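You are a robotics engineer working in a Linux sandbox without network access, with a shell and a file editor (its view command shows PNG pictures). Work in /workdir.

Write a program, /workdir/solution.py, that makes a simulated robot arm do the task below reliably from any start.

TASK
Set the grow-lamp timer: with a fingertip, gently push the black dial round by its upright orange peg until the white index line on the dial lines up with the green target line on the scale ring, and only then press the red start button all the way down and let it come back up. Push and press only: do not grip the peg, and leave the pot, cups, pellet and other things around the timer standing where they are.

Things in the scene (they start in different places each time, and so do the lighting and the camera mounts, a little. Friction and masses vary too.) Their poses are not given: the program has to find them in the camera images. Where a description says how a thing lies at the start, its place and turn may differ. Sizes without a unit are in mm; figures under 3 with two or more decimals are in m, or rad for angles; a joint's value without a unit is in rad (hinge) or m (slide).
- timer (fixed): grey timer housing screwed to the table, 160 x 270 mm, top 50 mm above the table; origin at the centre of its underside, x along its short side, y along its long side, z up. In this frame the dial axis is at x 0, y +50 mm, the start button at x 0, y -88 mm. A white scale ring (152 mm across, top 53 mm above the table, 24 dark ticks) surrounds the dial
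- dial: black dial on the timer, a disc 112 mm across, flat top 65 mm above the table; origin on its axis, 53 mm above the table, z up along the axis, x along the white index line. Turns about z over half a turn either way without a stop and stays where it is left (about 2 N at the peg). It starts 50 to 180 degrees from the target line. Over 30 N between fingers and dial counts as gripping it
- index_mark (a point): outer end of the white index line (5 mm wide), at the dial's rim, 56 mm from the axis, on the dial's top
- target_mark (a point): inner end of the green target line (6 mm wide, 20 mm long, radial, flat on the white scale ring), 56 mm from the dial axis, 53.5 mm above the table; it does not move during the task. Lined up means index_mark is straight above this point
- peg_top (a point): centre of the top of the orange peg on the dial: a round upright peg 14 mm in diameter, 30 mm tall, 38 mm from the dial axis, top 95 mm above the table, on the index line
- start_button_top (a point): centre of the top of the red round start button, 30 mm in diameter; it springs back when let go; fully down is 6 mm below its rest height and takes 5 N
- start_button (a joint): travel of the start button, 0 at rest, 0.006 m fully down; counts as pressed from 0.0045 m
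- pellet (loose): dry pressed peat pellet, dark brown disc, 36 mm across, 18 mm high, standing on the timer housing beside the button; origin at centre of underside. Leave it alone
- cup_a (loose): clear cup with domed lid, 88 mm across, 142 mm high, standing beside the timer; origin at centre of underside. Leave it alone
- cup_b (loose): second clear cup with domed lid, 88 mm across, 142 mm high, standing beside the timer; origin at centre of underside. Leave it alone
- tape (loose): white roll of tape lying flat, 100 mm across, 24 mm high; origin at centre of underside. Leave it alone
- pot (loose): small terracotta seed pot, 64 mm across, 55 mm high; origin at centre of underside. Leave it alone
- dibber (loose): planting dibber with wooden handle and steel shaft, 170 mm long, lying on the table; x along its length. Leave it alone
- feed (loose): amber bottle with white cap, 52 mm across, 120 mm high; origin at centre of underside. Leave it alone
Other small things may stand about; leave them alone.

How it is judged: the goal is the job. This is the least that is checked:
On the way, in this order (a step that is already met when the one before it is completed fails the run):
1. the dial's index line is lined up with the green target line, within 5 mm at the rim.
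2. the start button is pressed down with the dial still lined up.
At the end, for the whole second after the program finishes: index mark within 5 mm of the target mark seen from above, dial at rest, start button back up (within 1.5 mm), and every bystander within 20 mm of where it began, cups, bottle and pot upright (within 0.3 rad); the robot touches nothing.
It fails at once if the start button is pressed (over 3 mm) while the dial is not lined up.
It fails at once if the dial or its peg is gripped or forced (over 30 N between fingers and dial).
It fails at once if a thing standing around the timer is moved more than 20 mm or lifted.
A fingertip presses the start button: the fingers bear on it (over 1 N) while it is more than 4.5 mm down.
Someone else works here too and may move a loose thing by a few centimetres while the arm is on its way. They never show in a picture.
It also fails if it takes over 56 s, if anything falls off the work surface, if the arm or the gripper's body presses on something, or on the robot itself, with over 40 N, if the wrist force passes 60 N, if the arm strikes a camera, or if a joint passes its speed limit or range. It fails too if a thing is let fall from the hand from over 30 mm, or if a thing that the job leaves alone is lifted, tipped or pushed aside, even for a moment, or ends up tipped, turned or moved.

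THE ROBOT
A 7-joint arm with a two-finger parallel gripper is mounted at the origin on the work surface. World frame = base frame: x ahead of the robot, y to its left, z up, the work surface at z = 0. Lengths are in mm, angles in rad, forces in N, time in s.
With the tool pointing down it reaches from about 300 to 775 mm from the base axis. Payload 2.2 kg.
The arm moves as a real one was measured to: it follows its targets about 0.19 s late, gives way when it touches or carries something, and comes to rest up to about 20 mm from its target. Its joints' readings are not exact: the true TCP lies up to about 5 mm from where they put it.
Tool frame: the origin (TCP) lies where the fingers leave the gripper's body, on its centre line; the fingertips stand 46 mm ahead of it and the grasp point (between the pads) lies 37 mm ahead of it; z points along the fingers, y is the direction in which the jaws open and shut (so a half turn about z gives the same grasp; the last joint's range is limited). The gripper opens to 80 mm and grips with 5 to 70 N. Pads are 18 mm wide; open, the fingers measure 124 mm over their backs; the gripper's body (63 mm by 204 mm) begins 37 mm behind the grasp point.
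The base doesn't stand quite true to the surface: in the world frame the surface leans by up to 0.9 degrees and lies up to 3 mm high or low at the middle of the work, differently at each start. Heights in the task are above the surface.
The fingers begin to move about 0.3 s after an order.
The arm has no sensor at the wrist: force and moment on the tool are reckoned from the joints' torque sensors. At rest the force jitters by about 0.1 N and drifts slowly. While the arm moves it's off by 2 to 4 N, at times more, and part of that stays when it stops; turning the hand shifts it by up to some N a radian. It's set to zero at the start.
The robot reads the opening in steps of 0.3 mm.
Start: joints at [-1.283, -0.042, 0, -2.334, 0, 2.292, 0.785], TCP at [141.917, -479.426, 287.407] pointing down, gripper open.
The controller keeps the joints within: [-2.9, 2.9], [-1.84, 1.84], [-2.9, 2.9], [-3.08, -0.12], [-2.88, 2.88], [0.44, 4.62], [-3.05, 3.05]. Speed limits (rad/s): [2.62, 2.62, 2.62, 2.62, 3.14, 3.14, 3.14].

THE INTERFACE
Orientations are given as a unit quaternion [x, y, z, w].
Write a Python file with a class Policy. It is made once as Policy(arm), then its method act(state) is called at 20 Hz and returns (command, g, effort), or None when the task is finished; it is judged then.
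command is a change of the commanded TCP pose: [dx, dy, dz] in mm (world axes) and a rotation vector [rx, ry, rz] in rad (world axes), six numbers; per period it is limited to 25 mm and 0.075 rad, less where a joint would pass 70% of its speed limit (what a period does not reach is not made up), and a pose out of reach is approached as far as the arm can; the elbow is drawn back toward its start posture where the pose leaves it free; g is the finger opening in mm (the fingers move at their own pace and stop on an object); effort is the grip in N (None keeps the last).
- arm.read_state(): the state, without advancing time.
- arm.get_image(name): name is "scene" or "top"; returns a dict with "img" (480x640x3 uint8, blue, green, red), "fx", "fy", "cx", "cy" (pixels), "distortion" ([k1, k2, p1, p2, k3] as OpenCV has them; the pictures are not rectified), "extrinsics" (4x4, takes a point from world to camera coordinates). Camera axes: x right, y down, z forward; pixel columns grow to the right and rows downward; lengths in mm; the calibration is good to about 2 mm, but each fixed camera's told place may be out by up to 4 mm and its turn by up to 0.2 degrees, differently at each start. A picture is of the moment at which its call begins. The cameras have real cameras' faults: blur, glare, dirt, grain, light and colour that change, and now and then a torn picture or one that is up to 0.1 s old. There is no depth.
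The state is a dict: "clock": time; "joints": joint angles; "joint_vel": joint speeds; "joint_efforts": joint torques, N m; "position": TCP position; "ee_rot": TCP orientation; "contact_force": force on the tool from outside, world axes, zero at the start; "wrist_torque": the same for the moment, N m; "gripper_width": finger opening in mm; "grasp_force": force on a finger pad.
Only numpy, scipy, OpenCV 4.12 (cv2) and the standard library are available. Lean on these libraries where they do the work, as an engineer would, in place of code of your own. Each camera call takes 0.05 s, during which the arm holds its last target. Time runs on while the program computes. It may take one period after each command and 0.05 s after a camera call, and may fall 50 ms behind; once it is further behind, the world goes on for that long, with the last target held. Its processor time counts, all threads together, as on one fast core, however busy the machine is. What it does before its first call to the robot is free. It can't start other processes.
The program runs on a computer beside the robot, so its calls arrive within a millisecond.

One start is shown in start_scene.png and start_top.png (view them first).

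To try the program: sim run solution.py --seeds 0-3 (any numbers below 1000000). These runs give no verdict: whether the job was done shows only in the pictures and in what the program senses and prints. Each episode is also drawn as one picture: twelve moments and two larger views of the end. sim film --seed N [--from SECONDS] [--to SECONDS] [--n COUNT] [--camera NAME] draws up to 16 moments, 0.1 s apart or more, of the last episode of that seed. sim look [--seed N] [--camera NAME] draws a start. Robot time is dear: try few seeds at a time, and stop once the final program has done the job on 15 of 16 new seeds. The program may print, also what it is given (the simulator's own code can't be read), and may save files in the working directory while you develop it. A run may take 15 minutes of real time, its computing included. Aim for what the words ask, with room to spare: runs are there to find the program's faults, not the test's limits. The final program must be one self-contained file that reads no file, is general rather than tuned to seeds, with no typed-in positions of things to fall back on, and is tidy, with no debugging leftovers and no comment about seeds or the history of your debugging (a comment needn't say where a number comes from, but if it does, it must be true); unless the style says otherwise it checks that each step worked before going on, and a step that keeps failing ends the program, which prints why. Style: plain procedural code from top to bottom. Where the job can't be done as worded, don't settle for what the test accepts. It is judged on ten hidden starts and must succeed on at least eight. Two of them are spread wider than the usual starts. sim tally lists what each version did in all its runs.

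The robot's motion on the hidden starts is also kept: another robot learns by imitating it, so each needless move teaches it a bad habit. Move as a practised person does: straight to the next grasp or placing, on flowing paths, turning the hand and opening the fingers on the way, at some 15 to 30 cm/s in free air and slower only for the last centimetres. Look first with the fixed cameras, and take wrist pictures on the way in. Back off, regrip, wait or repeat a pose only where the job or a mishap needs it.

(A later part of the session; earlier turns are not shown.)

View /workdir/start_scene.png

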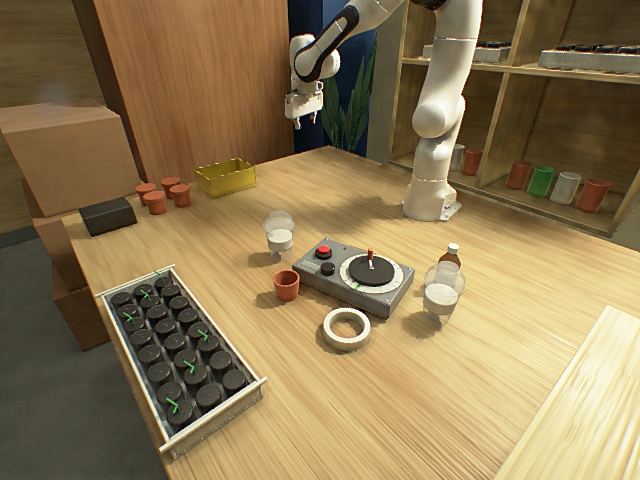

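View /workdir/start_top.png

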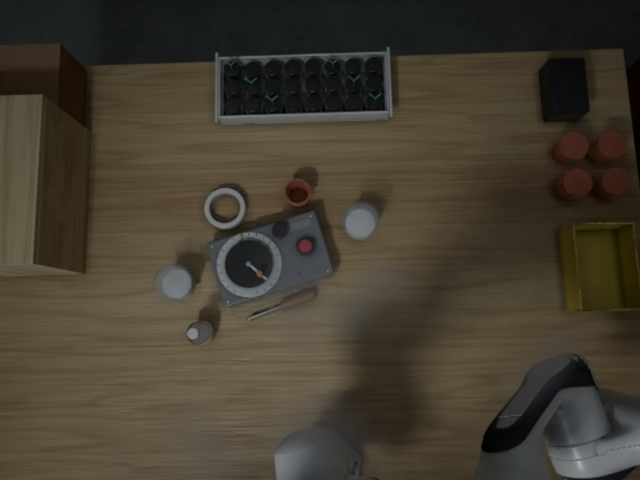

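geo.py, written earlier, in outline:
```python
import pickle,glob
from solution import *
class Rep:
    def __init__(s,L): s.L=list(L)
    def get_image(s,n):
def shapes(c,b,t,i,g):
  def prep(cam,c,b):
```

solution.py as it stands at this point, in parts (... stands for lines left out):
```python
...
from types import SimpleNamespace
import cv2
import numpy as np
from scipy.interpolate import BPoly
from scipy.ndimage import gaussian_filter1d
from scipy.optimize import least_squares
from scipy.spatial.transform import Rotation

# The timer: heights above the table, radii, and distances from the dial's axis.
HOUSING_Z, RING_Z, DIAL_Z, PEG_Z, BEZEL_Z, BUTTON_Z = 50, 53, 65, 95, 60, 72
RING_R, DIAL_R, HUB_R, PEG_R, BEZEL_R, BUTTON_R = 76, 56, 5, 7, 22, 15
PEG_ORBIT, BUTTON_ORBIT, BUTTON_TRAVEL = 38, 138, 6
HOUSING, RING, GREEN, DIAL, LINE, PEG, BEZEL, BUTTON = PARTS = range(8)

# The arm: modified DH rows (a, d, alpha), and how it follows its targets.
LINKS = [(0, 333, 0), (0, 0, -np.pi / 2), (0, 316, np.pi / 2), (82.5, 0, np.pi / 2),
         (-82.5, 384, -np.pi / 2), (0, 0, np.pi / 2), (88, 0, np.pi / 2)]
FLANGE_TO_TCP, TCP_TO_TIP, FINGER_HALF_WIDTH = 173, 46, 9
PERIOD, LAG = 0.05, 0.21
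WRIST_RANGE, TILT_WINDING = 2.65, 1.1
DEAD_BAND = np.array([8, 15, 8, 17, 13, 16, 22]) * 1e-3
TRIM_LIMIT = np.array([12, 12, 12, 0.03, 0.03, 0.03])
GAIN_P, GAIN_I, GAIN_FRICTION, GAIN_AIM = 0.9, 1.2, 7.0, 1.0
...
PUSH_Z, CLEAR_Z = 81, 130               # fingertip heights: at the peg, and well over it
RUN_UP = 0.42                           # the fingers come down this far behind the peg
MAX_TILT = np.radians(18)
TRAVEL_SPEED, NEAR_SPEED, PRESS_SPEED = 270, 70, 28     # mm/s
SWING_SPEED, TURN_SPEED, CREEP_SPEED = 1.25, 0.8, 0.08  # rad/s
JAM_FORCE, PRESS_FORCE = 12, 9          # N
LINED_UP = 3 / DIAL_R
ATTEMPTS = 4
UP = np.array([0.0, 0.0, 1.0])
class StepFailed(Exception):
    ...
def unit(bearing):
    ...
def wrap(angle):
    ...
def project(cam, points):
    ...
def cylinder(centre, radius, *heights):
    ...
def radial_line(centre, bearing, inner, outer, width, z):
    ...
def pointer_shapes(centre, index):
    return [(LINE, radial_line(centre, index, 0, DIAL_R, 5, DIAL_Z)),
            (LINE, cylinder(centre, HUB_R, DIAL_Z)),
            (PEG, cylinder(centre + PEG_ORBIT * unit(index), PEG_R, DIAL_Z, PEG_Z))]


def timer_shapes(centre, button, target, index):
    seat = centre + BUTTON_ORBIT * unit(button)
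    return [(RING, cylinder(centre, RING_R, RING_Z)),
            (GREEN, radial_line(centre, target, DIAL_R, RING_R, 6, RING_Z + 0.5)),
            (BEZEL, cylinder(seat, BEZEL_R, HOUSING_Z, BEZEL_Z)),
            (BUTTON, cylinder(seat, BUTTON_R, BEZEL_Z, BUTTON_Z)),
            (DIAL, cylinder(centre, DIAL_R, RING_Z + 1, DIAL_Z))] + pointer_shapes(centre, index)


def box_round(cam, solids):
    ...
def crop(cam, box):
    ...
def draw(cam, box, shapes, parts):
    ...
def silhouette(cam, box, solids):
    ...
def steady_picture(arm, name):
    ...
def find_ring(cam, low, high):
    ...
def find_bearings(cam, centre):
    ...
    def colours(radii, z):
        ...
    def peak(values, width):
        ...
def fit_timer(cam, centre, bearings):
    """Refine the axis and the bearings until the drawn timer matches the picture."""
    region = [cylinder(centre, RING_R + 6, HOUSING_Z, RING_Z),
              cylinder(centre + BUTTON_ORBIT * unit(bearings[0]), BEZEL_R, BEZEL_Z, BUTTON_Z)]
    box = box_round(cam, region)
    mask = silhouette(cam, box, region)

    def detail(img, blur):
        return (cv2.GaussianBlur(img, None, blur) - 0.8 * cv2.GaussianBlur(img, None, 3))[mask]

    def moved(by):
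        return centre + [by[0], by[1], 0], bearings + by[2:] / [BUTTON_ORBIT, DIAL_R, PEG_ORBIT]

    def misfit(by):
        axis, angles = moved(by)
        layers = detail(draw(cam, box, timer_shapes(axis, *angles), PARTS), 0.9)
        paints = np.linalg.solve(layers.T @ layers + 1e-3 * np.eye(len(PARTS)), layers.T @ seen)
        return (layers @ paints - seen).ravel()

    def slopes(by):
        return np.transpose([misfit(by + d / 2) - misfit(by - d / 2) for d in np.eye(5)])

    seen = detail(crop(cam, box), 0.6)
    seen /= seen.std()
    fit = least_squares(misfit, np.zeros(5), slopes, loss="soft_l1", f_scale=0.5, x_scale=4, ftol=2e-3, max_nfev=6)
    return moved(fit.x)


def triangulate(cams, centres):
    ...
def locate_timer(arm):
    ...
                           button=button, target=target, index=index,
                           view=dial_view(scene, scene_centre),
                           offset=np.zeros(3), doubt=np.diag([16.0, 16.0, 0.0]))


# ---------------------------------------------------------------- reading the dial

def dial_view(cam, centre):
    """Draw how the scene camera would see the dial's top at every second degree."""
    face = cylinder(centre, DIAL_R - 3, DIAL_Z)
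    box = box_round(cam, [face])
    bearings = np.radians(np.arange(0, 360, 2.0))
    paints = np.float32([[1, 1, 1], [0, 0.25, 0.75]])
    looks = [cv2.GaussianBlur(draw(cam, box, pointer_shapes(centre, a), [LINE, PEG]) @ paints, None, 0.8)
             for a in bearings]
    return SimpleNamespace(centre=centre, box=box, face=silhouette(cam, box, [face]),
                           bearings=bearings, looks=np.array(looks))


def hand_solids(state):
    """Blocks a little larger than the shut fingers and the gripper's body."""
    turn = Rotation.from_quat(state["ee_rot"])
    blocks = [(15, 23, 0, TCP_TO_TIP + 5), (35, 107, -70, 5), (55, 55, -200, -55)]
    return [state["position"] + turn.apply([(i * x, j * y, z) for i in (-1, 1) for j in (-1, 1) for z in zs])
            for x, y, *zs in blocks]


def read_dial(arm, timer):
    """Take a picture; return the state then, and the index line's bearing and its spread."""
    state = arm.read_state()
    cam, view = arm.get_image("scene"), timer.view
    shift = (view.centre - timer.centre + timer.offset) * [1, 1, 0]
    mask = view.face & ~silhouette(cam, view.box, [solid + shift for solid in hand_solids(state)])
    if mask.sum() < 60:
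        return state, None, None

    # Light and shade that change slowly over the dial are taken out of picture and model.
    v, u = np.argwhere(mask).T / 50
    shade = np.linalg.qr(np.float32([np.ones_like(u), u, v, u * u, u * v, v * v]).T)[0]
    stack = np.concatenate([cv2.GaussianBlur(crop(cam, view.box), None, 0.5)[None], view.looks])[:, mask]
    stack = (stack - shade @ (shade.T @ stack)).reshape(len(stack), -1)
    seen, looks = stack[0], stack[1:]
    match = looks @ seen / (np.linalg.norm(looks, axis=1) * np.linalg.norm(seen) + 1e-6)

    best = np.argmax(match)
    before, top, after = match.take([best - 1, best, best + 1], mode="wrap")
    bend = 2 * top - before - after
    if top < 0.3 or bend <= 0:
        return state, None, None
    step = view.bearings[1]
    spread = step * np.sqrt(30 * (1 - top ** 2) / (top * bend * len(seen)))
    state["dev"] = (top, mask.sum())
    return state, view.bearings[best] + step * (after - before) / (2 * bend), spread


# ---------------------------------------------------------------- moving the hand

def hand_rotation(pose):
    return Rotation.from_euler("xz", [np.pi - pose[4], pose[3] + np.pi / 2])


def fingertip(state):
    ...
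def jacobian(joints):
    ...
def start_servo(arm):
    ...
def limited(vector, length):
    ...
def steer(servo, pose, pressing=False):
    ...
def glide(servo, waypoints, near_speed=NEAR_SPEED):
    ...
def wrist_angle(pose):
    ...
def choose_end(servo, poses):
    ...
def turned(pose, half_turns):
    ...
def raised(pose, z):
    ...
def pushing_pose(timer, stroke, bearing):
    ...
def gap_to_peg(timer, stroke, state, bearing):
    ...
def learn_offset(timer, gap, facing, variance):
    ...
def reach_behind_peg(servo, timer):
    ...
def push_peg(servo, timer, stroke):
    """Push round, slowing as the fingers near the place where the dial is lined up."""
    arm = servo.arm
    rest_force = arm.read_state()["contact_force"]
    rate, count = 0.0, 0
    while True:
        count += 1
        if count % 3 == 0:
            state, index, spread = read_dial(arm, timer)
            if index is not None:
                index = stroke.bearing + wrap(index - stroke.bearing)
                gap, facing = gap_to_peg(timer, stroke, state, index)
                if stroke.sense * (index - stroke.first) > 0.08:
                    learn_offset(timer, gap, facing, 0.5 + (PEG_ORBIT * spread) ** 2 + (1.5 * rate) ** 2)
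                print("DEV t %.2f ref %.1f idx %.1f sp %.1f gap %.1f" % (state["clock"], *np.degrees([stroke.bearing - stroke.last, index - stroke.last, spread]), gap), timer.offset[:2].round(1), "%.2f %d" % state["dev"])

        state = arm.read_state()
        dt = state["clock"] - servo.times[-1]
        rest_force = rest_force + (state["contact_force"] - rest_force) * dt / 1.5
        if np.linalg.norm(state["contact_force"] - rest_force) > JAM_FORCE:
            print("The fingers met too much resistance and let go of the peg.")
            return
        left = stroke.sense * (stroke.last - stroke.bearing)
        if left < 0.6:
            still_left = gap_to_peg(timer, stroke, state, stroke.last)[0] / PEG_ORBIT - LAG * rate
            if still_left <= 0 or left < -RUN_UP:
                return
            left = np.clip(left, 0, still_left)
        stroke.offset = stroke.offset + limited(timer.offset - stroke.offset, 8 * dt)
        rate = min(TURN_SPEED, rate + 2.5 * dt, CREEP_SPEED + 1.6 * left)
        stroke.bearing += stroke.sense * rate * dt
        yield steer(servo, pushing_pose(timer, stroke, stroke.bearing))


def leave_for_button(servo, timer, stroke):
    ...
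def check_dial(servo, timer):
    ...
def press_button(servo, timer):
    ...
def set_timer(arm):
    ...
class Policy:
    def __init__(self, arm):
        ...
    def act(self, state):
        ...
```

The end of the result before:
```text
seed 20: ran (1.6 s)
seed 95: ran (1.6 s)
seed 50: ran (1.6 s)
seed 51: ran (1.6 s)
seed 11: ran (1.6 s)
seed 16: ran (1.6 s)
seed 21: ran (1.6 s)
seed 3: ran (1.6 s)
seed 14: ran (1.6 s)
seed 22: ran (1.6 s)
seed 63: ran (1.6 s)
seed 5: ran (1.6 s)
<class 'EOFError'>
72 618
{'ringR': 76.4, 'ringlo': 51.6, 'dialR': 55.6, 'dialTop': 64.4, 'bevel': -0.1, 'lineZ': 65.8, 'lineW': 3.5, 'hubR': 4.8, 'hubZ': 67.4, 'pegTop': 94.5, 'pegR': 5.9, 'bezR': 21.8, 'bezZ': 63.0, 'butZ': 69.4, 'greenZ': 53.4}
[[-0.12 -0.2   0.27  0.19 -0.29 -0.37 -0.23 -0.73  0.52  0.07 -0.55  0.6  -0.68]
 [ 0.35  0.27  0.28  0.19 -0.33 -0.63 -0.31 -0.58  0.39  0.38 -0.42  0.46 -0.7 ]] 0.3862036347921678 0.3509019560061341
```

```bash
cd /workdir; python3 - <<'E'
s=open('solution.py').read()
def rep(a,b):
    global s
    assert s.count(a)==1,a
    s=s.replace(a,b)
rep("HOUSING_Z, RING_Z, DIAL_Z, PEG_Z, BEZEL_Z, BUTTON_Z = 50, 53, 65, 95, 60, 72","HOUSING_Z, RING_Z, DIAL_Z, LINE_Z, HUB_Z, PEG_Z, BEZEL_Z, BUTTON_Z = 50, 53, 65, 66, 68, 95, 63, 72")
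rep("HOUSING, RING, GREEN, DIAL, LINE, PEG, BEZEL, BUTTON = PARTS = range(8)","HOUSING, RING, GREEN, RIM, DIAL, LINE, HUB, PEG, BEZEL, BUTTON = PARTS = range(10)")
rep("""0, DIAL_R, 5, DIAL_Z)),
            (LINE, cylinder(centre, HUB_R, DIAL_Z)),""","""0, DIAL_R, 5, LINE_Z)),
            (HUB, cylinder(centre, HUB_R, DIAL_Z, HUB_Z)),""")
rep("[(RING, cylinder(centre, RING_R, RING_Z)),","[(RING, cylinder(centre, RING_R, RING_Z - 1, RING_Z)),")
rep("""(DIAL, cylinder(centre, DIAL_R, RING_Z + 1, DIAL_Z))] + pointer_shapes(centre, index)""","""(RIM, cylinder(centre, DIAL_R - 0.5, RING_Z + 1, DIAL_Z - 1)),
            (DIAL, cylinder(centre, DIAL_R - 1.5, DIAL_Z))] + pointer_shapes(centre, index)""")
rep("PARTS), 0.9)","PARTS), 0.8)");rep("detail(crop(cam, box), 0.6)","detail(crop(cam, box), 0.7)")
a=s.index("def dial_view"); b=s.index("def hand_solids")
s=s[:a]+'''def dial_view(cam, centre):
    """Draw where the scene camera would see the index line and the peg at every second degree."""
    face = cylinder(centre, DIAL_R - 3, DIAL_Z)
    orbit = cylinder(centre, PEG_ORBIT + PEG_R + 4, DIAL_Z - 3, PEG_Z + 3)
    ring = cylinder(centre, RING_R, RING_Z)
    box = box_round(cam, [orbit, ring])
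    # The line is sought on the dial's top, the peg wherever it has the colourless dial or ring behind it.
    regions = [silhouette(cam, box, [face]) & ~silhouette(cam, box, [cylinder(centre, HUB_R + 4, DIAL_Z, HUB_Z)]),
               silhouette(cam, box, [orbit]) & silhouette(cam, box, [ring, face])]
    bearings = np.radians(np.arange(0, 360, 2.0))
    looks = np.array([cv2.GaussianBlur(draw(cam, box, pointer_shapes(centre, a), [LINE, PEG]), None, 0.7)
                      for a in bearings])
    return SimpleNamespace(centre=centre, box=box, regions=regions, bearings=bearings, looks=np.moveaxis(looks, -1, 0))


'''+s[b:]
a=s.index("def read_dial"); b=s.index("# ---------------------------------------------------------------- moving")
s=s[:a]+'''def read_dial(arm, timer, near=0.0, within=np.pi):
    """Take a picture; return the state then, and the index line's bearing and its spread if it shows."""
    state = arm.read_state()
    cam, view = arm.get_image("scene"), timer.view
    shift = (view.centre - timer.centre + timer.offset) * [1, 1, 0]
    hidden = silhouette(cam, view.box, [solid + shift for solid in hand_solids(state)])
    masks = [region & ~hidden for region in view.regions]
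    if min(mask.sum() for mask in masks) < 60:
        return state, None, None

    # Top-hat filters keep the thin white line and the orange patch, and drop glare and shadows.
    img = cv2.GaussianBlur(crop(cam, view.box), None, 0.5)
    b, g, r = cv2.split(img / (img[masks[1]].mean(axis=0) + 1))
    orange = cv2.morphologyEx(r - (g + b) / 2, cv2.MORPH_TOPHAT, np.ones((5, 15)))
    white = cv2.morphologyEx(g, cv2.MORPH_TOPHAT, np.ones((5, 5)))
    white = np.maximum(white - 2 * orange, 0)

    matches, evidence = [], 0
    for cue, looks, mask in zip([white, orange], view.looks, masks):
        seen, looks = cue[mask] - cue[mask].mean(), looks[:, mask]
        looks = looks - looks.mean(axis=1, keepdims=True)
        match = looks @ seen / (np.maximum(np.linalg.norm(looks, axis=1), 1.5) * np.linalg.norm(seen) + 1e-6)
        matches.append(match)
        evidence = evidence - len(seen) / 20 * np.log(1 - np.clip(match, 0, 0.99) ** 2)

    best = np.argmax(evidence * (abs(wrap(view.bearings - near)) <= within))
    before, top, after = evidence.take([best - 1, best, best + 1], mode="wrap")
    state["dev"] = (matches[0][best], matches[1][best]); state["m"] = matches
    if matches[1][best] < 0.5 or top <= max(before, after):
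        return state, None, None
    step, bend = view.bearings[1], 2 * top - before - after
    return state, view.bearings[best] + step * (after - before) / (2 * bend), step / np.sqrt(bend)


'''+s[b:]
rep('"%.2f %d" % state["dev"]','"%.2f %.2f" % state["dev"]')
rep("state, index, spread = read_dial(arm, timer)","state, index, spread = read_dial(arm, timer, stroke.bearing, 0.8)")
open('solution.py','w').write(s)
E
cat > ev.py <<'E'
import pickle,glob,sys,time,builtins
import solution as S
from solution import *
from geo import Rep
S.print=lambda *a,**k:None
D=np.degrees
class One:
    def __init__(s,x): s.x=x
    def read_state(s): return dict(s.x[1])
    def get_image(s,n): return s.x[2]
def pk(m,ref):
    b=np.argmax(m*(abs(wrap(np.radians(np.arange(0,360,2.))-ref))<.3)); a,t,c=m.take([b-1,b,b+1],mode='wrap'); return D(wrap(np.radians(2*(b+(c-a)/(2*(2*t-a-c)+1e-9)))-ref))
def show(x,T,ref):
    st,i,sp=read_dial(One(x),T)
    return ('%5.1f sp%.1f'%(D(wrap(i-ref)),D(sp)) if i is not None else ' none      ')+' [line %5.1f peg %5.1f]'%tuple(pk(m,ref) for m in st['m'])+' q %.2f %.2f'%st['dev']
def load(f):
    d=pickle.load(open(f,'rb')); t=time.process_time(); T=locate_timer(Rep(d['imgs'])); T.cpu=time.process_time()-t
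    return d,T,[x for x in d['imgs'] if x[0]=='scene']
def truth(d,T):
    a=Rep(d['imgs'][-3:]); top=steady_picture(a,'top'); c,_=find_ring(top,T.centre[:2]-120,T.centre[:2]+120); b=find_bearings(top,c); b[0]=T.button
    return fit_timer(top,c,b)[1]
if __name__=='__main__':
  for f in sorted(glob.glob('data/[sp]_*.pkl')):
    d,T,Sc=load(f)
    o='%-12s %.2f start %4.0f: '%(f[5:-4],T.cpu,D(T.index))+show(Sc[1],T,T.index)
    if 'final' in d:
        b=truth(d,T); o+=' | end %4.0f (dtgt %.1f): '%(D(b[2]),D(wrap(b[1]-T.target)))+show(Sc[-1],T,b[2])
    print(o)
E
OMP_NUM_THREADS=1 python3 ev.py
```

```text
p_1          0.24 start  213:  -1.6 sp0.3 [line  -1.2 peg  -3.8] q 0.94 0.78 | end   51 (dtgt -0.2):  -0.3 sp0.2 [line  -0.3 peg   0.0] q 0.93 0.92
p_2          0.22 start  185:  -0.9 sp0.4 [line  -0.9 peg  -1.9] q 0.94 0.74 | end   31 (dtgt 0.1):   0.4 sp0.2 [line   0.6 peg  -0.5] q 0.88 0.89
p_7          0.26 start  208:  -0.3 sp0.2 [line  -0.4 peg   0.2] q 0.97 0.89 | end  329 (dtgt -0.0):  -0.7 sp0.2 [line  -0.3 peg  -3.1] q 0.95 0.94
p_76         0.25 start  249:  -1.1 sp0.7 [line   0.0 peg  -1.3] q 0.47 0.77
p_8          0.24 start  154:   0.4 sp0.4 [line  -0.4 peg   1.3] q 0.84 0.94 | end    7 (dtgt -0.2):   1.5 sp0.3 [line   1.4 peg   1.9] q 0.83 0.88
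p_81         0.23 start  132:   7.4 sp1.2 [line   7.3 peg   9.8] q 0.53 0.69 | end  324 (dtgt -0.1):  -5.2 sp1.0 [line  -2.3 peg  -5.9] q 0.72 0.92
s_11         0.24 start  131:  -1.4 sp0.3 [line  -1.6 peg  -0.4] q 0.93 0.91
s_14         0.22 start  260:   0.7 sp0.6 [line   0.8 peg  -0.7] q 0.92 0.66
s_16         0.20 start  138:  -0.5 sp0.5 [line  -0.7 peg   4.7] q 0.88 0.73
s_20         0.24 start  196:   0.4 sp0.4 [line   1.7 peg   0.1] q 0.74 0.92
s_21         0.23 start  186:   2.9 sp0.4 [line   3.8 peg   1.1] q 0.86 0.83
s_22         0.21 start  243:   0.9 sp0.3 [line   0.8 peg   0.8] q 0.97 0.68
s_3          0.22 start  155:  -2.7 sp0.6 [line  -2.2 peg -13.9] q 0.88 0.68
s_5          0.22 start  133:   0.9 sp0.5 [line   0.9 peg   1.8] q 0.81 0.82
s_50         0.26 start  246:   0.8 sp0.5 [line   1.1 peg  -0.2] q 0.92 0.67
s_51         0.19 start  203:  -0.8 sp0.5 [line  -0.7 peg  -1.8] q 0.91 0.75
s_63         0.24 start  205:   0.4 sp0.2 [line   0.5 peg  -0.1] q 0.96 0.89
s_95         0.22 start  141:  -1.5 sp0.8 [line  -1.7 peg   4.7] q 0.64 0.52
```

```bash
cd /workdir; cat > ev2.py <<'E'
from ev import *
rows=[]
for n in ['p_81','s_21','s_3','s_95','p_76','s_14','s_16','p_1']:
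    d,T,Sc=load(f'data/{n}.pkl'); cam=steady_picture(Rep(d['imgs']),'scene'); c=T.view.centre
    b=np.array([T.button,T.target,T.index]); cc=c; o=''
    for k in range(3):
        cc,bb=fit_timer(cam,cc,b); o+=str((cc-c)[:2].round(1))+str(D(bb-b).round(1))
    print(n,o)
    u,v=project(cam,c+62*UP).astype(int); z=6
    im=cv2.resize(cv2.normalize(cam['img'][v-30:v+30,u-37:u+38],None,0,255,cv2.NORM_MINMAX),None,fx=z,fy=z,interpolation=cv2.INTER_CUBIC)
    for _,p in timer_shapes(c,*b):
        cv2.polylines(im,[cv2.convexHull(((project(cam,p)-(u-37,v-30)+.5)*z-.5).round().astype(np.int32))],True,(0,255,255),1)
    rows.append(im)
cv2.imwrite('z.png',cv2.vconcat([cv2.hconcat(rows[:4]),cv2.hconcat(rows[4:])]))
E
OMP_NUM_THREADS=1 python3 ev2.py
```

View /workdir/z.png

```text
p_81 [0.1 0.1][ 0.1 -1.4 -2.4][0.1 0.1][ 0.  -1.3 -1.6][0.2 0.3][ 0.  -1.4 -1.9]
s_21 [0. 0.][0.1 0.5 1. ][0. 0.][0.2 0.3 1. ][-0. -0.][0.1 0.5 1. ]
s_3 [-0.  0.][ 0.4 -0.2 -3. ][-0.1 -0.1][ 0.4 -0.2 -3.3][-0.1 -0.1][ 0.4 -0.2 -3.3]
s_95 [0. 0.][-0.  0. -0.][0. 0.][-0.  0. -0.][0. 0.][-0.  0. -0.]
p_76 [ 0. -0.][ 0.  -0.6 -0.8][ 0. -0.][ 0.  -0.7 -0.8][ 0.1 -0. ][ 0.1 -0.7 -0.8]
s_14 [0.1 0. ][-0.4  0.   0.2][ 0.1 -0. ][-0.3 -0.   0.4][-0.   0.1][-0.2 -0.2  1.3]
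s_16 [0.1 0.1][-0.   0.1 -0.2][0.1 0.1][-0.   0.1 -0.2][0.1 0.1][-0.   0.1 -0.1]
p_1 [-0.  0.][-0.5  0.1 -0.9][-0.  0.][-0.6  0.1 -0.6][-0.  0.][-0.6  0.1 -0.5]
```

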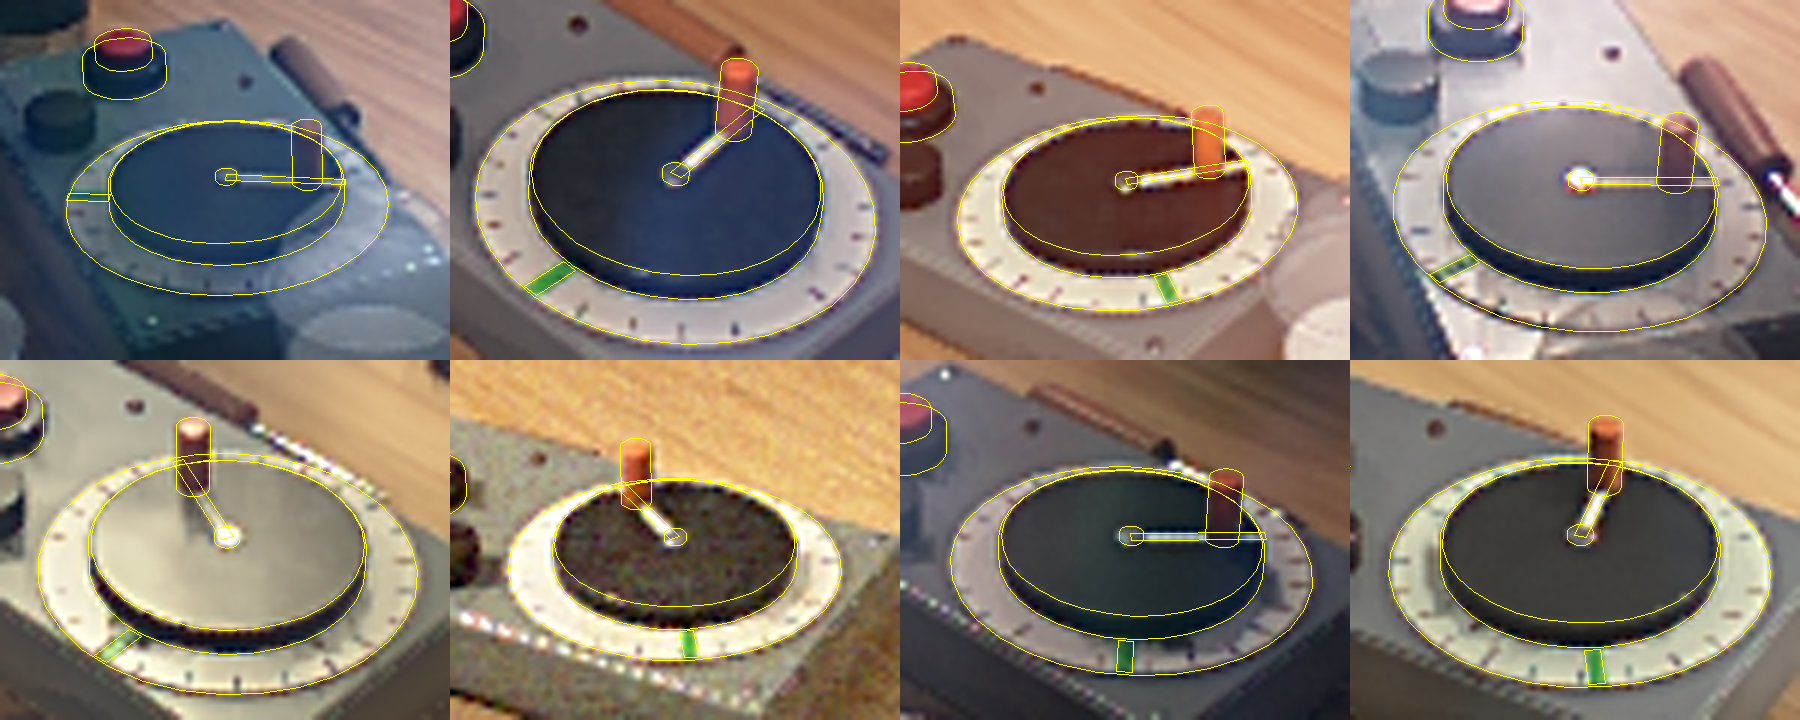

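```bash
cd /workdir; python3 - <<'E'
s=open('solution.py').read()
def rep(a,b):
    global s
    assert s.count(a)==1,a
    s=s.replace(a,b)
a=s.index("    matches, evidence = [], 0"); b=s.index("    best = np.argmax(evidence")
s=s[:a]+'''    line = correlation(view.lines, white, masks[0])
    peg = correlation(view.pegs, orange, masks[1])
    # Shading blurs the peg's ends, so a small shift up or down the picture is not held against it.
    peg = np.hypot(peg, correlation(view.peg_ends, orange, masks[1]) * (peg > 0.4))
    evidence = -sum(mask.sum() / 20 * np.log(1 - np.clip(match, 0, 0.97) ** 2) for match, mask in zip([line, peg], masks))
    matches = [line, peg]

'''+s[b:]
rep("def read_dial",'''def correlation(looks, cue, mask):
    """Correlate each drawn look with a cue; a look that is mostly hidden scores low."""
    seen, looks = cue[mask] - cue[mask].mean(), looks[:, mask]
    looks = looks - looks.mean(axis=1, keepdims=True)
    return looks @ seen / (np.maximum(np.linalg.norm(looks, axis=1), 1.5) * np.linalg.norm(seen) + 1e-6)


def read_dial''')
rep("bearings=bearings, looks=np.moveaxis(looks, -1, 0))","bearings=bearings,\n                           lines=looks[..., 0], pegs=looks[..., 1], peg_ends=3 * np.gradient(looks[..., 1], axis=1))")
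open('solution.py','w').write(s)
E
cat > ev3.py <<'E'
from ev import *
np.set_printoptions(suppress=True,linewidth=220,precision=1)
for f in sys.argv[1:] or sorted(glob.glob('data/p_*.pkl')):
    d,T,Sc=load(f); sw=wrap(T.target-T.index); st=SimpleNamespace(sense=np.sign(sw),first=T.index,last=T.index+sw)
    L=d['log']; tend=[l['clock'] for l in L if l['tag'].startswith('leave')][0]; rows=[]
    for x in Sc[3:]:
        if x[1]['clock']>tend: break
        gs=lambda b:gap_to_peg(T,st,x[1],b)
        p=fingertip(x[1])-T.centre+T.offset; near=np.arctan2(p[1],p[0])+st.sense*.4
        s,i,sp=read_dial(One(x),T,near,.8)
        if i is None or st.sense*wrap(i-st.first)<.08 and len(rows)<1: continue
        g,n=gs(i); rows.append([*n[:2],g+T.offset@n,D(sp),D(wrap(i-st.last)),*s['dev']]); learn_offset(T,g,n,.5+(38*sp)**2+1)
    R=np.array(rows); w=1/np.hypot(R[:,3]*.66,.5)
    e=np.linalg.lstsq(R[:,:2]*w[:,None],R[:,2]*w,rcond=None)[0]; e3=np.linalg.lstsq(np.c_[R[:,:2],np.ones(len(R))]*w[:,None],R[:,2]*w,rcond=None)[0]
    print(f,'n',len(R),'e',e,'e+delta',e3,'KF',T.offset[:2]); print('  ang',R[:,4].round().astype(int)); print('  res',R[:,2]-R[:,:2]@e); print('  sp ',R[:,3]); print('  q',(R[:,5:].T*100).astype(int).tolist())
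    G=[gap_to_peg(T,st,l,st.last)[0] for l in L if tend-.1<l['clock']<tend+.9 and l['tip'][2]<98]
    print('  end gaps',np.array(G),'pred miss %.1f'%(-st.sense*D(min(G)/38)),'truth %.1f'%D(wrap(truth(d,T)[2]-T.target)) if 'final' in d else '')
E
OMP_NUM_THREADS=1 python3 ev.py; OMP_NUM_THREADS=1 python3 ev3.py
```

```text
p_1          0.23 start  213:  -1.5 sp0.3 [line  -1.2 peg  -3.2] q 0.94 0.81 | end   51 (dtgt -0.2):  -0.3 sp0.2 [line  -0.3 peg   0.0] q 0.93 0.92
p_2          0.20 start  185:  -1.0 sp0.3 [line  -0.9 peg  -1.8] q 0.94 0.85 | end   31 (dtgt 0.1):   0.4 sp0.2 [line   0.6 peg  -0.5] q 0.88 0.89
p_7          0.24 start  208:  -0.2 sp0.2 [line  -0.4 peg   0.3] q 0.97 0.90 | end  329 (dtgt -0.0):  -0.5 sp0.2 [line  -0.3 peg  -5.9] q 0.95 0.94
p_76         0.23 start  249:  -1.3 sp0.7 [line   0.0 peg  -1.6] q 0.47 0.78
p_8          0.22 start  154:   0.9 sp0.6 [line  -0.4 peg   4.1] q 0.81 0.98 | end    7 (dtgt -0.2):   1.5 sp0.3 [line   1.4 peg   1.6] q 0.83 0.88
p_81         0.20 start  132:   7.8 sp1.2 [line   7.3 peg  11.4] q 0.53 0.71 | end  324 (dtgt -0.1): -12.5 sp0.9 [line  -2.3 peg -13.9] q 0.59 0.97
s_11         0.21 start  131:  -1.5 sp0.4 [line  -1.6 peg  12.2] q 0.93 0.91
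s_14         0.19 start  260:   0.9 sp0.6 [line   0.8 peg   1.6] q 0.92 0.69
s_16         0.18 start  138:  -0.5 sp0.5 [line  -0.7 peg  13.0] q 0.88 0.73
s_20         0.21 start  196:   0.5 sp0.3 [line   1.7 peg   0.4] q 0.74 0.96
s_21         0.20 start  186:   3.2 sp0.4 [line   3.8 peg   2.2] q 0.86 0.87
s_22         0.19 start  243:   0.8 sp0.4 [line   0.8 peg   1.3] q 0.97 0.75
s_3          0.19 start  155:  -2.1 sp0.6 [line  -2.2 peg  -1.9] q 0.88 0.91
s_5          0.19 start  133:   0.9 sp0.5 [line   0.9 peg  10.1] q 0.81 0.82
s_50         0.24 start  246:   0.8 sp0.5 [line   1.1 peg  -0.2] q 0.92 0.68
s_51         0.18 start  203:  -0.8 sp0.5 [line  -0.7 peg  -1.7] q 0.91 0.75
s_63         0.21 start  205:   0.6 sp0.2 [line   0.5 peg   0.4] q 0.96 0.90
s_95         0.19 start  141:  -1.6 sp0.8 [line  -1.7 peg -13.1] q 0.64 0.53
data/p_1.pkl n 19 e [-5.6  3.9] e+delta [-7.6  2.4  1.9] KF [-5.3  3.5]
  ang [149 142 141 127 116 110 100  90  79  68  61  51  41  32  25  22  14   8   3]
  res [ 2.   1.7  0.4  1.6  1.1 -1.8 -1.5 -1.6 -0.5  0.8 -0.5 -0.4  0.4  0.6  0.8  0.3  1.   0.8  0.5]
  sp  [0.4 0.3 0.4 0.8 0.9 0.5 0.8 0.6 0.3 0.5 0.4 0.4 0.4 0.4 0.3 0.4 0.4 0.2 0.3]
  q [[86, 92, 96, 81, 81, 75, 80, 70, 86, 85, 80, 78, 82, 85, 85, 71, 78, 91, 93], [85, 97, 90, 86, 89, 95, 95, 99, 96, 100, 98, 96, 98, 95, 90, 96, 92, 97, 99]]
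  end gaps [ 0.4 -0.7 -1.3 -0.5  1.2  2.7  4.   4.6  4.1] pred miss -2.0 truth -1.9
data/p_2.pkl n 14 e [-0.8  5.5] e+delta [-1.7  4.8  0.9] KF [-0.7  5.2]
  ang [147 145 139 130 120 112  94  90  81  69  61  52  45  41]
  res [-0.2  0.1  0.7  0.4  0.1 -0.6  0.2 -0.5 -0.4 -0.2 -0.2  0.1  0.4  0.5]
  sp  [0.5 0.3 0.4 0.4 0.4 0.4 0.4 0.5 0.5 0.6 0.4 0.3 0.4 0.5]
  q [[91, 93, 92, 92, 89, 87, 93, 91, 88, 85, 89, 92, 86, 75], [86, 91, 90, 99, 101, 99, 85, 90, 90, 89, 89, 83, 68, 58]]
  end gaps [2.1 1.1 0.8 1.6 3.1 5.  6.7 7.8 7.9] pred miss 1.2 truth 0.4
data/p_7.pkl n 10 e [-4.3  2.8] e+delta [-4.5  2.7  0.2] KF [-4.1  2.6]
  ang [-88 -80 -64 -52 -43 -32 -22 -13  -9  -3]
  res [-0.1  0.3 -0.1 -0.2  0.1  0.1 -0.  -0.4 -0.   0.3]
  sp  [0.2 0.2 0.2 0.3 0.3 0.3 0.3 0.4 0.2 0.2]
  q [[96, 98, 97, 93, 92, 93, 92, 94, 94, 95], [88, 94, 96, 95, 96, 97, 98, 93, 96, 96]]
  end gaps [-0.1 -1.2 -2.2 -2.8 -2.3 -1.1  0.2  1.3  2.   2.8  3.7  4.8  6.2  7.8  9.7 11.4 12.9 13.7] pred miss 4.2 truth 4.8
data/p_76.pkl n 17 e [-6.2  2.1] e+delta [-19.6 -17.7  20.4] KF [-0.3 -8.2]
  ang [-109  -94  -85  -82  -70  -69  -57  -54  -22  -10   -6    4   12   13   12   13   20]
  res [  3.4   5.3   4.4  -0.1   0.4  -6.5  -6.1 -11.1   2.2   2.7  -0.3   2.3   2.9   1.8   1.3   1.    2.4]
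  sp  [0.9 1.  0.8 2.3 0.6 0.5 0.7 2.7 1.4 1.1 0.8 1.  0.8 0.9 1.  1.2 1.1]
  q [[68, 53, 62, 15, 21, 30, 21, 20, 32, 34, 36, 55, 53, 37, 33, 35, 29], [62, 79, 59, 63, 92, 97, 98, 100, 78, 79, 87, 74, 75, 76, 71, 66, 73]]
  end gaps [-0.3 -0.8 -1.  -0.2  0.9  1.4  1.6  1.9  2.8  4.7  6.5  7.4  7.9  8.5  9.4 10.9 12.5 14. ] pred miss 1.6 
data/p_8.pkl n 12 e [-3.9 -2.4] e+delta [-5.1 -2.2  1. ] KF [-3.9 -2.4]
  ang [133 125 115 111 101  89  80  67  50  43  38  33]
  res [ 0.5 -0.1  0.3 -0.8  0.1  0.2 -0.5 -0.1  0.3  0.1  0.   0.1]
  sp  [0.4 0.5 0.4 0.5 0.3 0.4 0.4 0.3 0.4 0.3 0.4 0.3]
  q [[84, 87, 90, 86, 88, 81, 76, 83, 83, 93, 80, 94], [99, 95, 95, 95, 97, 98, 97, 95, 94, 89, 95, 88]]
  end gaps [ 2.3  1.   0.5  0.9  2.4  4.5  6.2  7.3  8.4  9.5 10.6 11.4 11.9 11.7 10.3  8.   5.6  3.9  2.7] pred miss 0.7 truth 1.1
data/p_81.pkl n 8 e [-8.3 -1.6] e+delta [-18.2   4.2  10.6] KF [-8.  -1.2]
  ang [150 145 141 127 102  91  81  73]
  res [ 1.3 -0.1 -0.9 -1.8 -0.1 -0.5  0.6  0.4]
  sp  [0.9 1.2 1.3 1.4 1.1 0.9 0.7 0.8]
  q [[82, 81, 72, 57, 20, 24, 17, 7], [56, 84, 60, 79, 85, 85, 91, 85]]
  end gaps [ 3.7  3.7  3.5  3.9  4.5  5.4  6.6  8.2 10.  11.6 12.6 13.4 14.  14.3 13.9 12.8 11.4  9.5] pred miss 5.3 truth 9.6
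```

```bash
cd /workdir; python3 - <<'E'
s=open('solution.py').read()
def rep(a,b):
    global s
    assert s.count(a)==1,a
    s=s.replace(a,b)
rep(", peg_ends=3 * np.gradient(looks[..., 1], axis=1))",",\n                           peg_spread=1 / np.linalg.norm(peg_flow / [0.3, 1.2], axis=1))")
rep("    return SimpleNamespace(centre=centre, box=box,","""    # Shading blurs the peg's ends, so its place across the picture tells more than its height in it.
    peg_flow = np.gradient(project(cam, centre + PEG_ORBIT * unit(bearings) + PUSH_Z * UP), bearings, axis=0)
    return SimpleNamespace(centre=centre, box=box,""")
a=s.index("    line = correlation(view.lines"); b=s.index("# ---------------------------------------------------------------- moving")
s=s[:a]+'''    state["cues"] = (img, white * masks[0], orange * masks[1]); state["dev"] = (0, 0); state["e"] = [np.nan, np.nan]
    peg, peg_match = best_look(view.bearings, view.pegs, orange, masks[1], near, within)
    if peg_match < 0.55:
        return state, None, None
    peg_spread = np.interp(peg, view.bearings, view.peg_spread, period=2 * np.pi) / peg_match ** 2
    sector = view.lines[abs(wrap(view.bearings - peg)) < 0.5].max(axis=0) > 0.02
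    line, line_match = best_look(view.bearings, view.lines, white, masks[0] & sector, peg, 0.05 + 2 * peg_spread)
    state["dev"] = (line_match, peg_match); state["e"] = [line, peg]
    if line_match < 0.45:
        return state, peg, peg_spread
    line_spread = 0.008 + 0.03 * np.sqrt(1 / line_match ** 2 - 1)
    weights = 1 / np.array([line_spread, peg_spread]) ** 2
    return state, peg + wrap(line - peg) * weights[0] / weights.sum(), 1 / np.sqrt(weights.sum())


'''+s[b:]
a=s.index("def correlation"); b=s.index("def read_dial")
s=s[:a]+'''def best_look(bearings, looks, cue, mask, near, within):
    """The bearing whose drawn look correlates best with a cue, and how well (0 if none does)."""
    if mask.sum() < 20:
        return near, 0.0
    seen, looks = cue[mask] - cue[mask].mean(), looks[:, mask]
    looks = looks - looks.mean(axis=1, keepdims=True)
    # The floor under the look's size marks down a look that is mostly hidden.
    match = looks @ seen / (np.maximum(np.linalg.norm(looks, axis=1), 1.5) * np.linalg.norm(seen) + 1e-6)
    best = np.argmax(np.where(abs(wrap(bearings - near)) <= within, match, -1))
    before, top, after = match.take([best - 1, best, best + 1], mode="wrap")
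    if top <= max(before, after):
        return near, 0.0
    return bearings[best] + bearings[1] * (after - before) / (2 * (2 * top - before - after)), top


'''+s[b:]
open('solution.py','w').write(s)
s=open('ev.py').read()
s=s.replace("tuple(pk(m,ref) for m in st['m'])","tuple(D(wrap(e-ref)) for e in st['e'])")
open('ev.py','w').write(s)
E
cat > ev4.py <<'E'
from ev import *
rows=[]
for n in sys.argv[1:]:
    d,T,Sc=load(f'data/{n}.pkl'); tend=[l['clock'] for l in d['log'] if l['tag'].startswith('leave')][0]
    X=[x for x in Sc if x[1]['clock']<tend+3]; r=[]
    for k in np.linspace(6,len(X)-1,9).astype(int):
        s,i,sp=read_dial(One(X[k]),T); im,w,o=s['cues']
        t=np.vstack([im*110,np.dstack([w/w.max()*255,w/w.max()*255,o/o.max()*255])]); r.append(cv2.resize(np.clip(t,0,255).astype('u1'),(200,290),interpolation=cv2.INTER_CUBIC))
    rows.append(cv2.hconcat(r))
cv2.imwrite('z.png',cv2.vconcat(rows))
E
export OMP_NUM_THREADS=1; python3 ev.py;  python3 ev3.py; python3 ev4.py p_76 p_81 p_1 p_2
```

View /workdir/z.png

```text
p_1          0.22 start  213:  -1.9 sp0.9 [line  -1.2 peg  -3.8] q 0.94 0.80 | end   51 (dtgt -0.2):  -0.1 sp0.8 [line  -0.3 peg   0.0] q 0.92 0.92
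p_2          0.19 start  185:  -1.0 sp1.0 [line  -0.9 peg  -1.9] q 0.94 0.74 | end   31 (dtgt 0.1):  -0.0 sp0.9 [line   0.6 peg  -0.5] q 0.89 0.90
p_7          0.24 start  208:  -0.2 sp0.7 [line  -0.4 peg   0.2] q 0.97 0.89 | end  329 (dtgt -0.0):  -0.4 sp1.0 [line  -0.3 peg  -3.1] q 0.95 0.94
p_76         0.23 start  249:  -0.5 sp1.3 [line   0.1 peg  -1.3] q 0.83 0.77
p_8          0.22 start  154:  -0.0 sp1.2 [line  -0.5 peg   1.3] q 0.88 0.94 | end    7 (dtgt -0.2):   1.6 sp1.0 [line   1.4 peg   1.9] q 0.88 0.88
p_81         0.20 start  132:   7.4 sp3.1 [line   7.3 peg   9.8] q 0.53 0.69 | end  324 (dtgt -0.1):  -2.4 sp1.6 [line  -2.3 peg  -5.9] q 0.83 0.92
s_11         0.21 start  131:  -1.6 sp1.2 [line  -1.6 peg  -0.4] q 0.92 0.91
s_14         0.19 start  260:   0.8 sp0.9 [line   0.9 peg  -0.7] q 0.96 0.66
s_16         0.17 start  138:  -0.6 sp1.4 [line  -0.7 peg   4.7] q 0.88 0.74
s_20         0.21 start  196:   0.9 sp1.0 [line   1.6 peg   0.1] q 0.89 0.92
s_21         0.20 start  186:   2.8 sp1.1 [line   3.8 peg   1.1] q 0.87 0.83
s_22         0.18 start  243:   0.8 sp0.8 [line   0.8 peg   0.8] q 0.97 0.68
s_3          0.19 start  155:  -2.3 sp1.4 [line  -2.2 peg -13.9] q 0.88 0.75
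s_5          0.19 start  133:   0.9 sp1.5 [line   0.9 peg   1.8] q 0.84 0.82
s_50         0.23 start  246:   0.9 sp1.0 [line   1.1 peg  -0.2] q 0.93 0.69
s_51         0.17 start  203:  -0.9 sp1.0 [line  -0.7 peg  -1.8] q 0.93 0.75
s_63         0.21 start  205:   0.3 sp0.8 [line   0.5 peg  -0.1] q 0.96 0.89
s_95         0.19 start  141:  none       [line   nan peg   nan] q 0.00 0.00
data/p_1.pkl n 20 e [-5.1  4.9] e+delta [-6.5  3.7  1.3] KF [-4.9  4.4]
  ang [150 142 144 141 126 114 106  98  87  77  68  59  51  41  32  25  22  14   8   2]
  res [ 1.2  1.   0.3 -0.4  1.1  1.1 -0.4 -1.  -0.7 -0.4 -0.3 -0.6 -0.8 -0.3  0.3  0.5  0.3  1.   0.6  0.7]
  sp  [1.2 0.8 0.7 0.8 1.4 1.5 1.6 1.4 1.6 1.3 1.5 1.4 1.4 1.2 1.1 1.1 1.1 1.1 0.9 0.8]
  q [[81, 96, 97, 96, 79, 79, 78, 86, 82, 89, 83, 83, 80, 80, 83, 83, 74, 76, 88, 93], [85, 93, 92, 86, 83, 86, 88, 88, 88, 89, 94, 93, 94, 94, 91, 87, 93, 91, 95, 95]]
  end gaps [ 0.7 -0.4 -1.  -0.2  1.4  3.   4.2  4.9  4.4] pred miss -1.5 truth -1.9
data/p_2.pkl n 14 e [-0.8  5.8] e+delta [-1.6  5.3  0.8] KF [-0.7  5.5]
  ang [146 145 139 129 120 111  94  89  81  69  61  53  45  40]
  res [-0.1  0.1  0.3  0.3  0.1 -0.4  0.3 -0.1 -0.4 -0.3 -0.4 -0.2  0.5  1.1]
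  sp  [1.2 1.  1.1 1.1 1.3 1.4 1.1 1.2 1.2 1.2 1.1 1.  1.3 1.7]
  q [[91, 94, 92, 92, 88, 86, 93, 92, 89, 87, 89, 90, 83, 72], [75, 76, 74, 87, 84, 91, 90, 88, 88, 87, 87, 83, 68, 60]]
  end gaps [2.3 1.3 1.  1.8 3.3 5.2 6.9 8.  8.1] pred miss 1.5 truth 0.4
data/p_7.pkl n 10 e [-4.1  3.1] e+delta [-3.1  3.4 -1. ] KF [-3.9  2.8]
  ang [-88 -80 -64 -52 -42 -32 -22 -12  -9  -3]
  res [-0.1  0.1 -0.1  0.   0.2  0.1  0.   0.1 -0.4  0.1]
  sp  [0.8 0.6 0.7 0.9 1.  1.  1.1 1.1 1.  1. ]
  q [[96, 98, 97, 93, 92, 93, 91, 93, 94, 95], [86, 92, 93, 93, 93, 93, 93, 91, 94, 95]]
  end gaps [-0.4 -1.5 -2.5 -3.1 -2.6 -1.4 -0.1  1.   1.7  2.5  3.4  4.5  5.8  7.5  9.4 11.1 12.6 13.4] pred miss 4.7 truth 4.8
data/p_76.pkl n 16 e [-2.8  3.7] e+delta [-6.2 -0.4  4.2] KF [-2.9  3.7]
  ang [-108  -96  -85  -79  -68  -55  -49  -39  -23  -11   -7    4   12   13   12   19]
  res [ 0.2  0.5  0.7 -2.1 -1.7 -0.7 -4.1 -3.8 -0.6 -0.1 -2.5  1.1  1.7  0.8  0.   0.8]
  sp  [ 1.5  1.6  2.   6.1  4.1  2.  10.3  6.1  4.3  3.3  2.2  2.1  2.1  2.4  3.3  3.6]
  q [[80, 72, 71, 16, 15, 72, 23, 25, 22, 42, 0, 56, 56, 26, 18, 29], [62, 79, 64, 58, 86, 82, 82, 86, 72, 71, 82, 64, 61, 68, 59, 55]]
  end gaps [-12.4 -12.9 -13.1 -12.3 -11.2 -10.7 -10.5 -10.2  -9.3  -7.4  -5.6  -4.7  -4.2  -3.6  -2.7  -1.2   0.4   1.9] pred miss 19.8 
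data/p_8.pkl n 12 e [-3.2 -1.5] e+delta [-3.2 -1.5  0. ] KF [-3.2 -1.4]
  ang [132 123 113 108 100  88  78  66  50  43  38  33]
  res [-0.4  0.2  0.2  0.1 -0.1 -0.2  0.1 -0.1  0.  -0.1  0.1  0. ]
  sp  [1.4 1.1 1.2 1.2 1.2 1.1 0.9 0.8 0.8 0.7 0.8 0.7]
  q [[85, 92, 92, 91, 90, 90, 94, 94, 94, 97, 92, 96], [94, 93, 92, 91, 92, 93, 92, 92, 93, 90, 94, 93]]
  end gaps [ 3.1  1.8  1.3  1.7  3.2  5.4  7.   8.2  9.2 10.3 11.4 12.3 12.7 12.5 11.1  8.8  6.4  4.7  3.6] pred miss 1.9 truth 1.1
data/p_81.pkl n 8 e [-7.6 -0.6] e+delta [-15.9   3.8   8.8] KF [-7.2 -0.2]
  ang [150 143 141 125 102  91  82  74]
  res [ 1.   0.1 -0.9 -0.8 -0.1 -0.2  0.5  0.4]
  sp  [1.8 1.6 2.  2.  1.7 1.5 1.4 2.6]
  q [[78, 77, 71, 57, 34, 58, 56, 39], [56, 80, 57, 74, 85, 82, 88, 71]]
  end gaps [ 5.   4.9  4.8  5.1  5.7  6.6  7.8  9.4 11.2 12.8 13.8 14.6 15.2 15.5 15.1 14.  12.6 10.7] pred miss 7.2 truth 9.6
```

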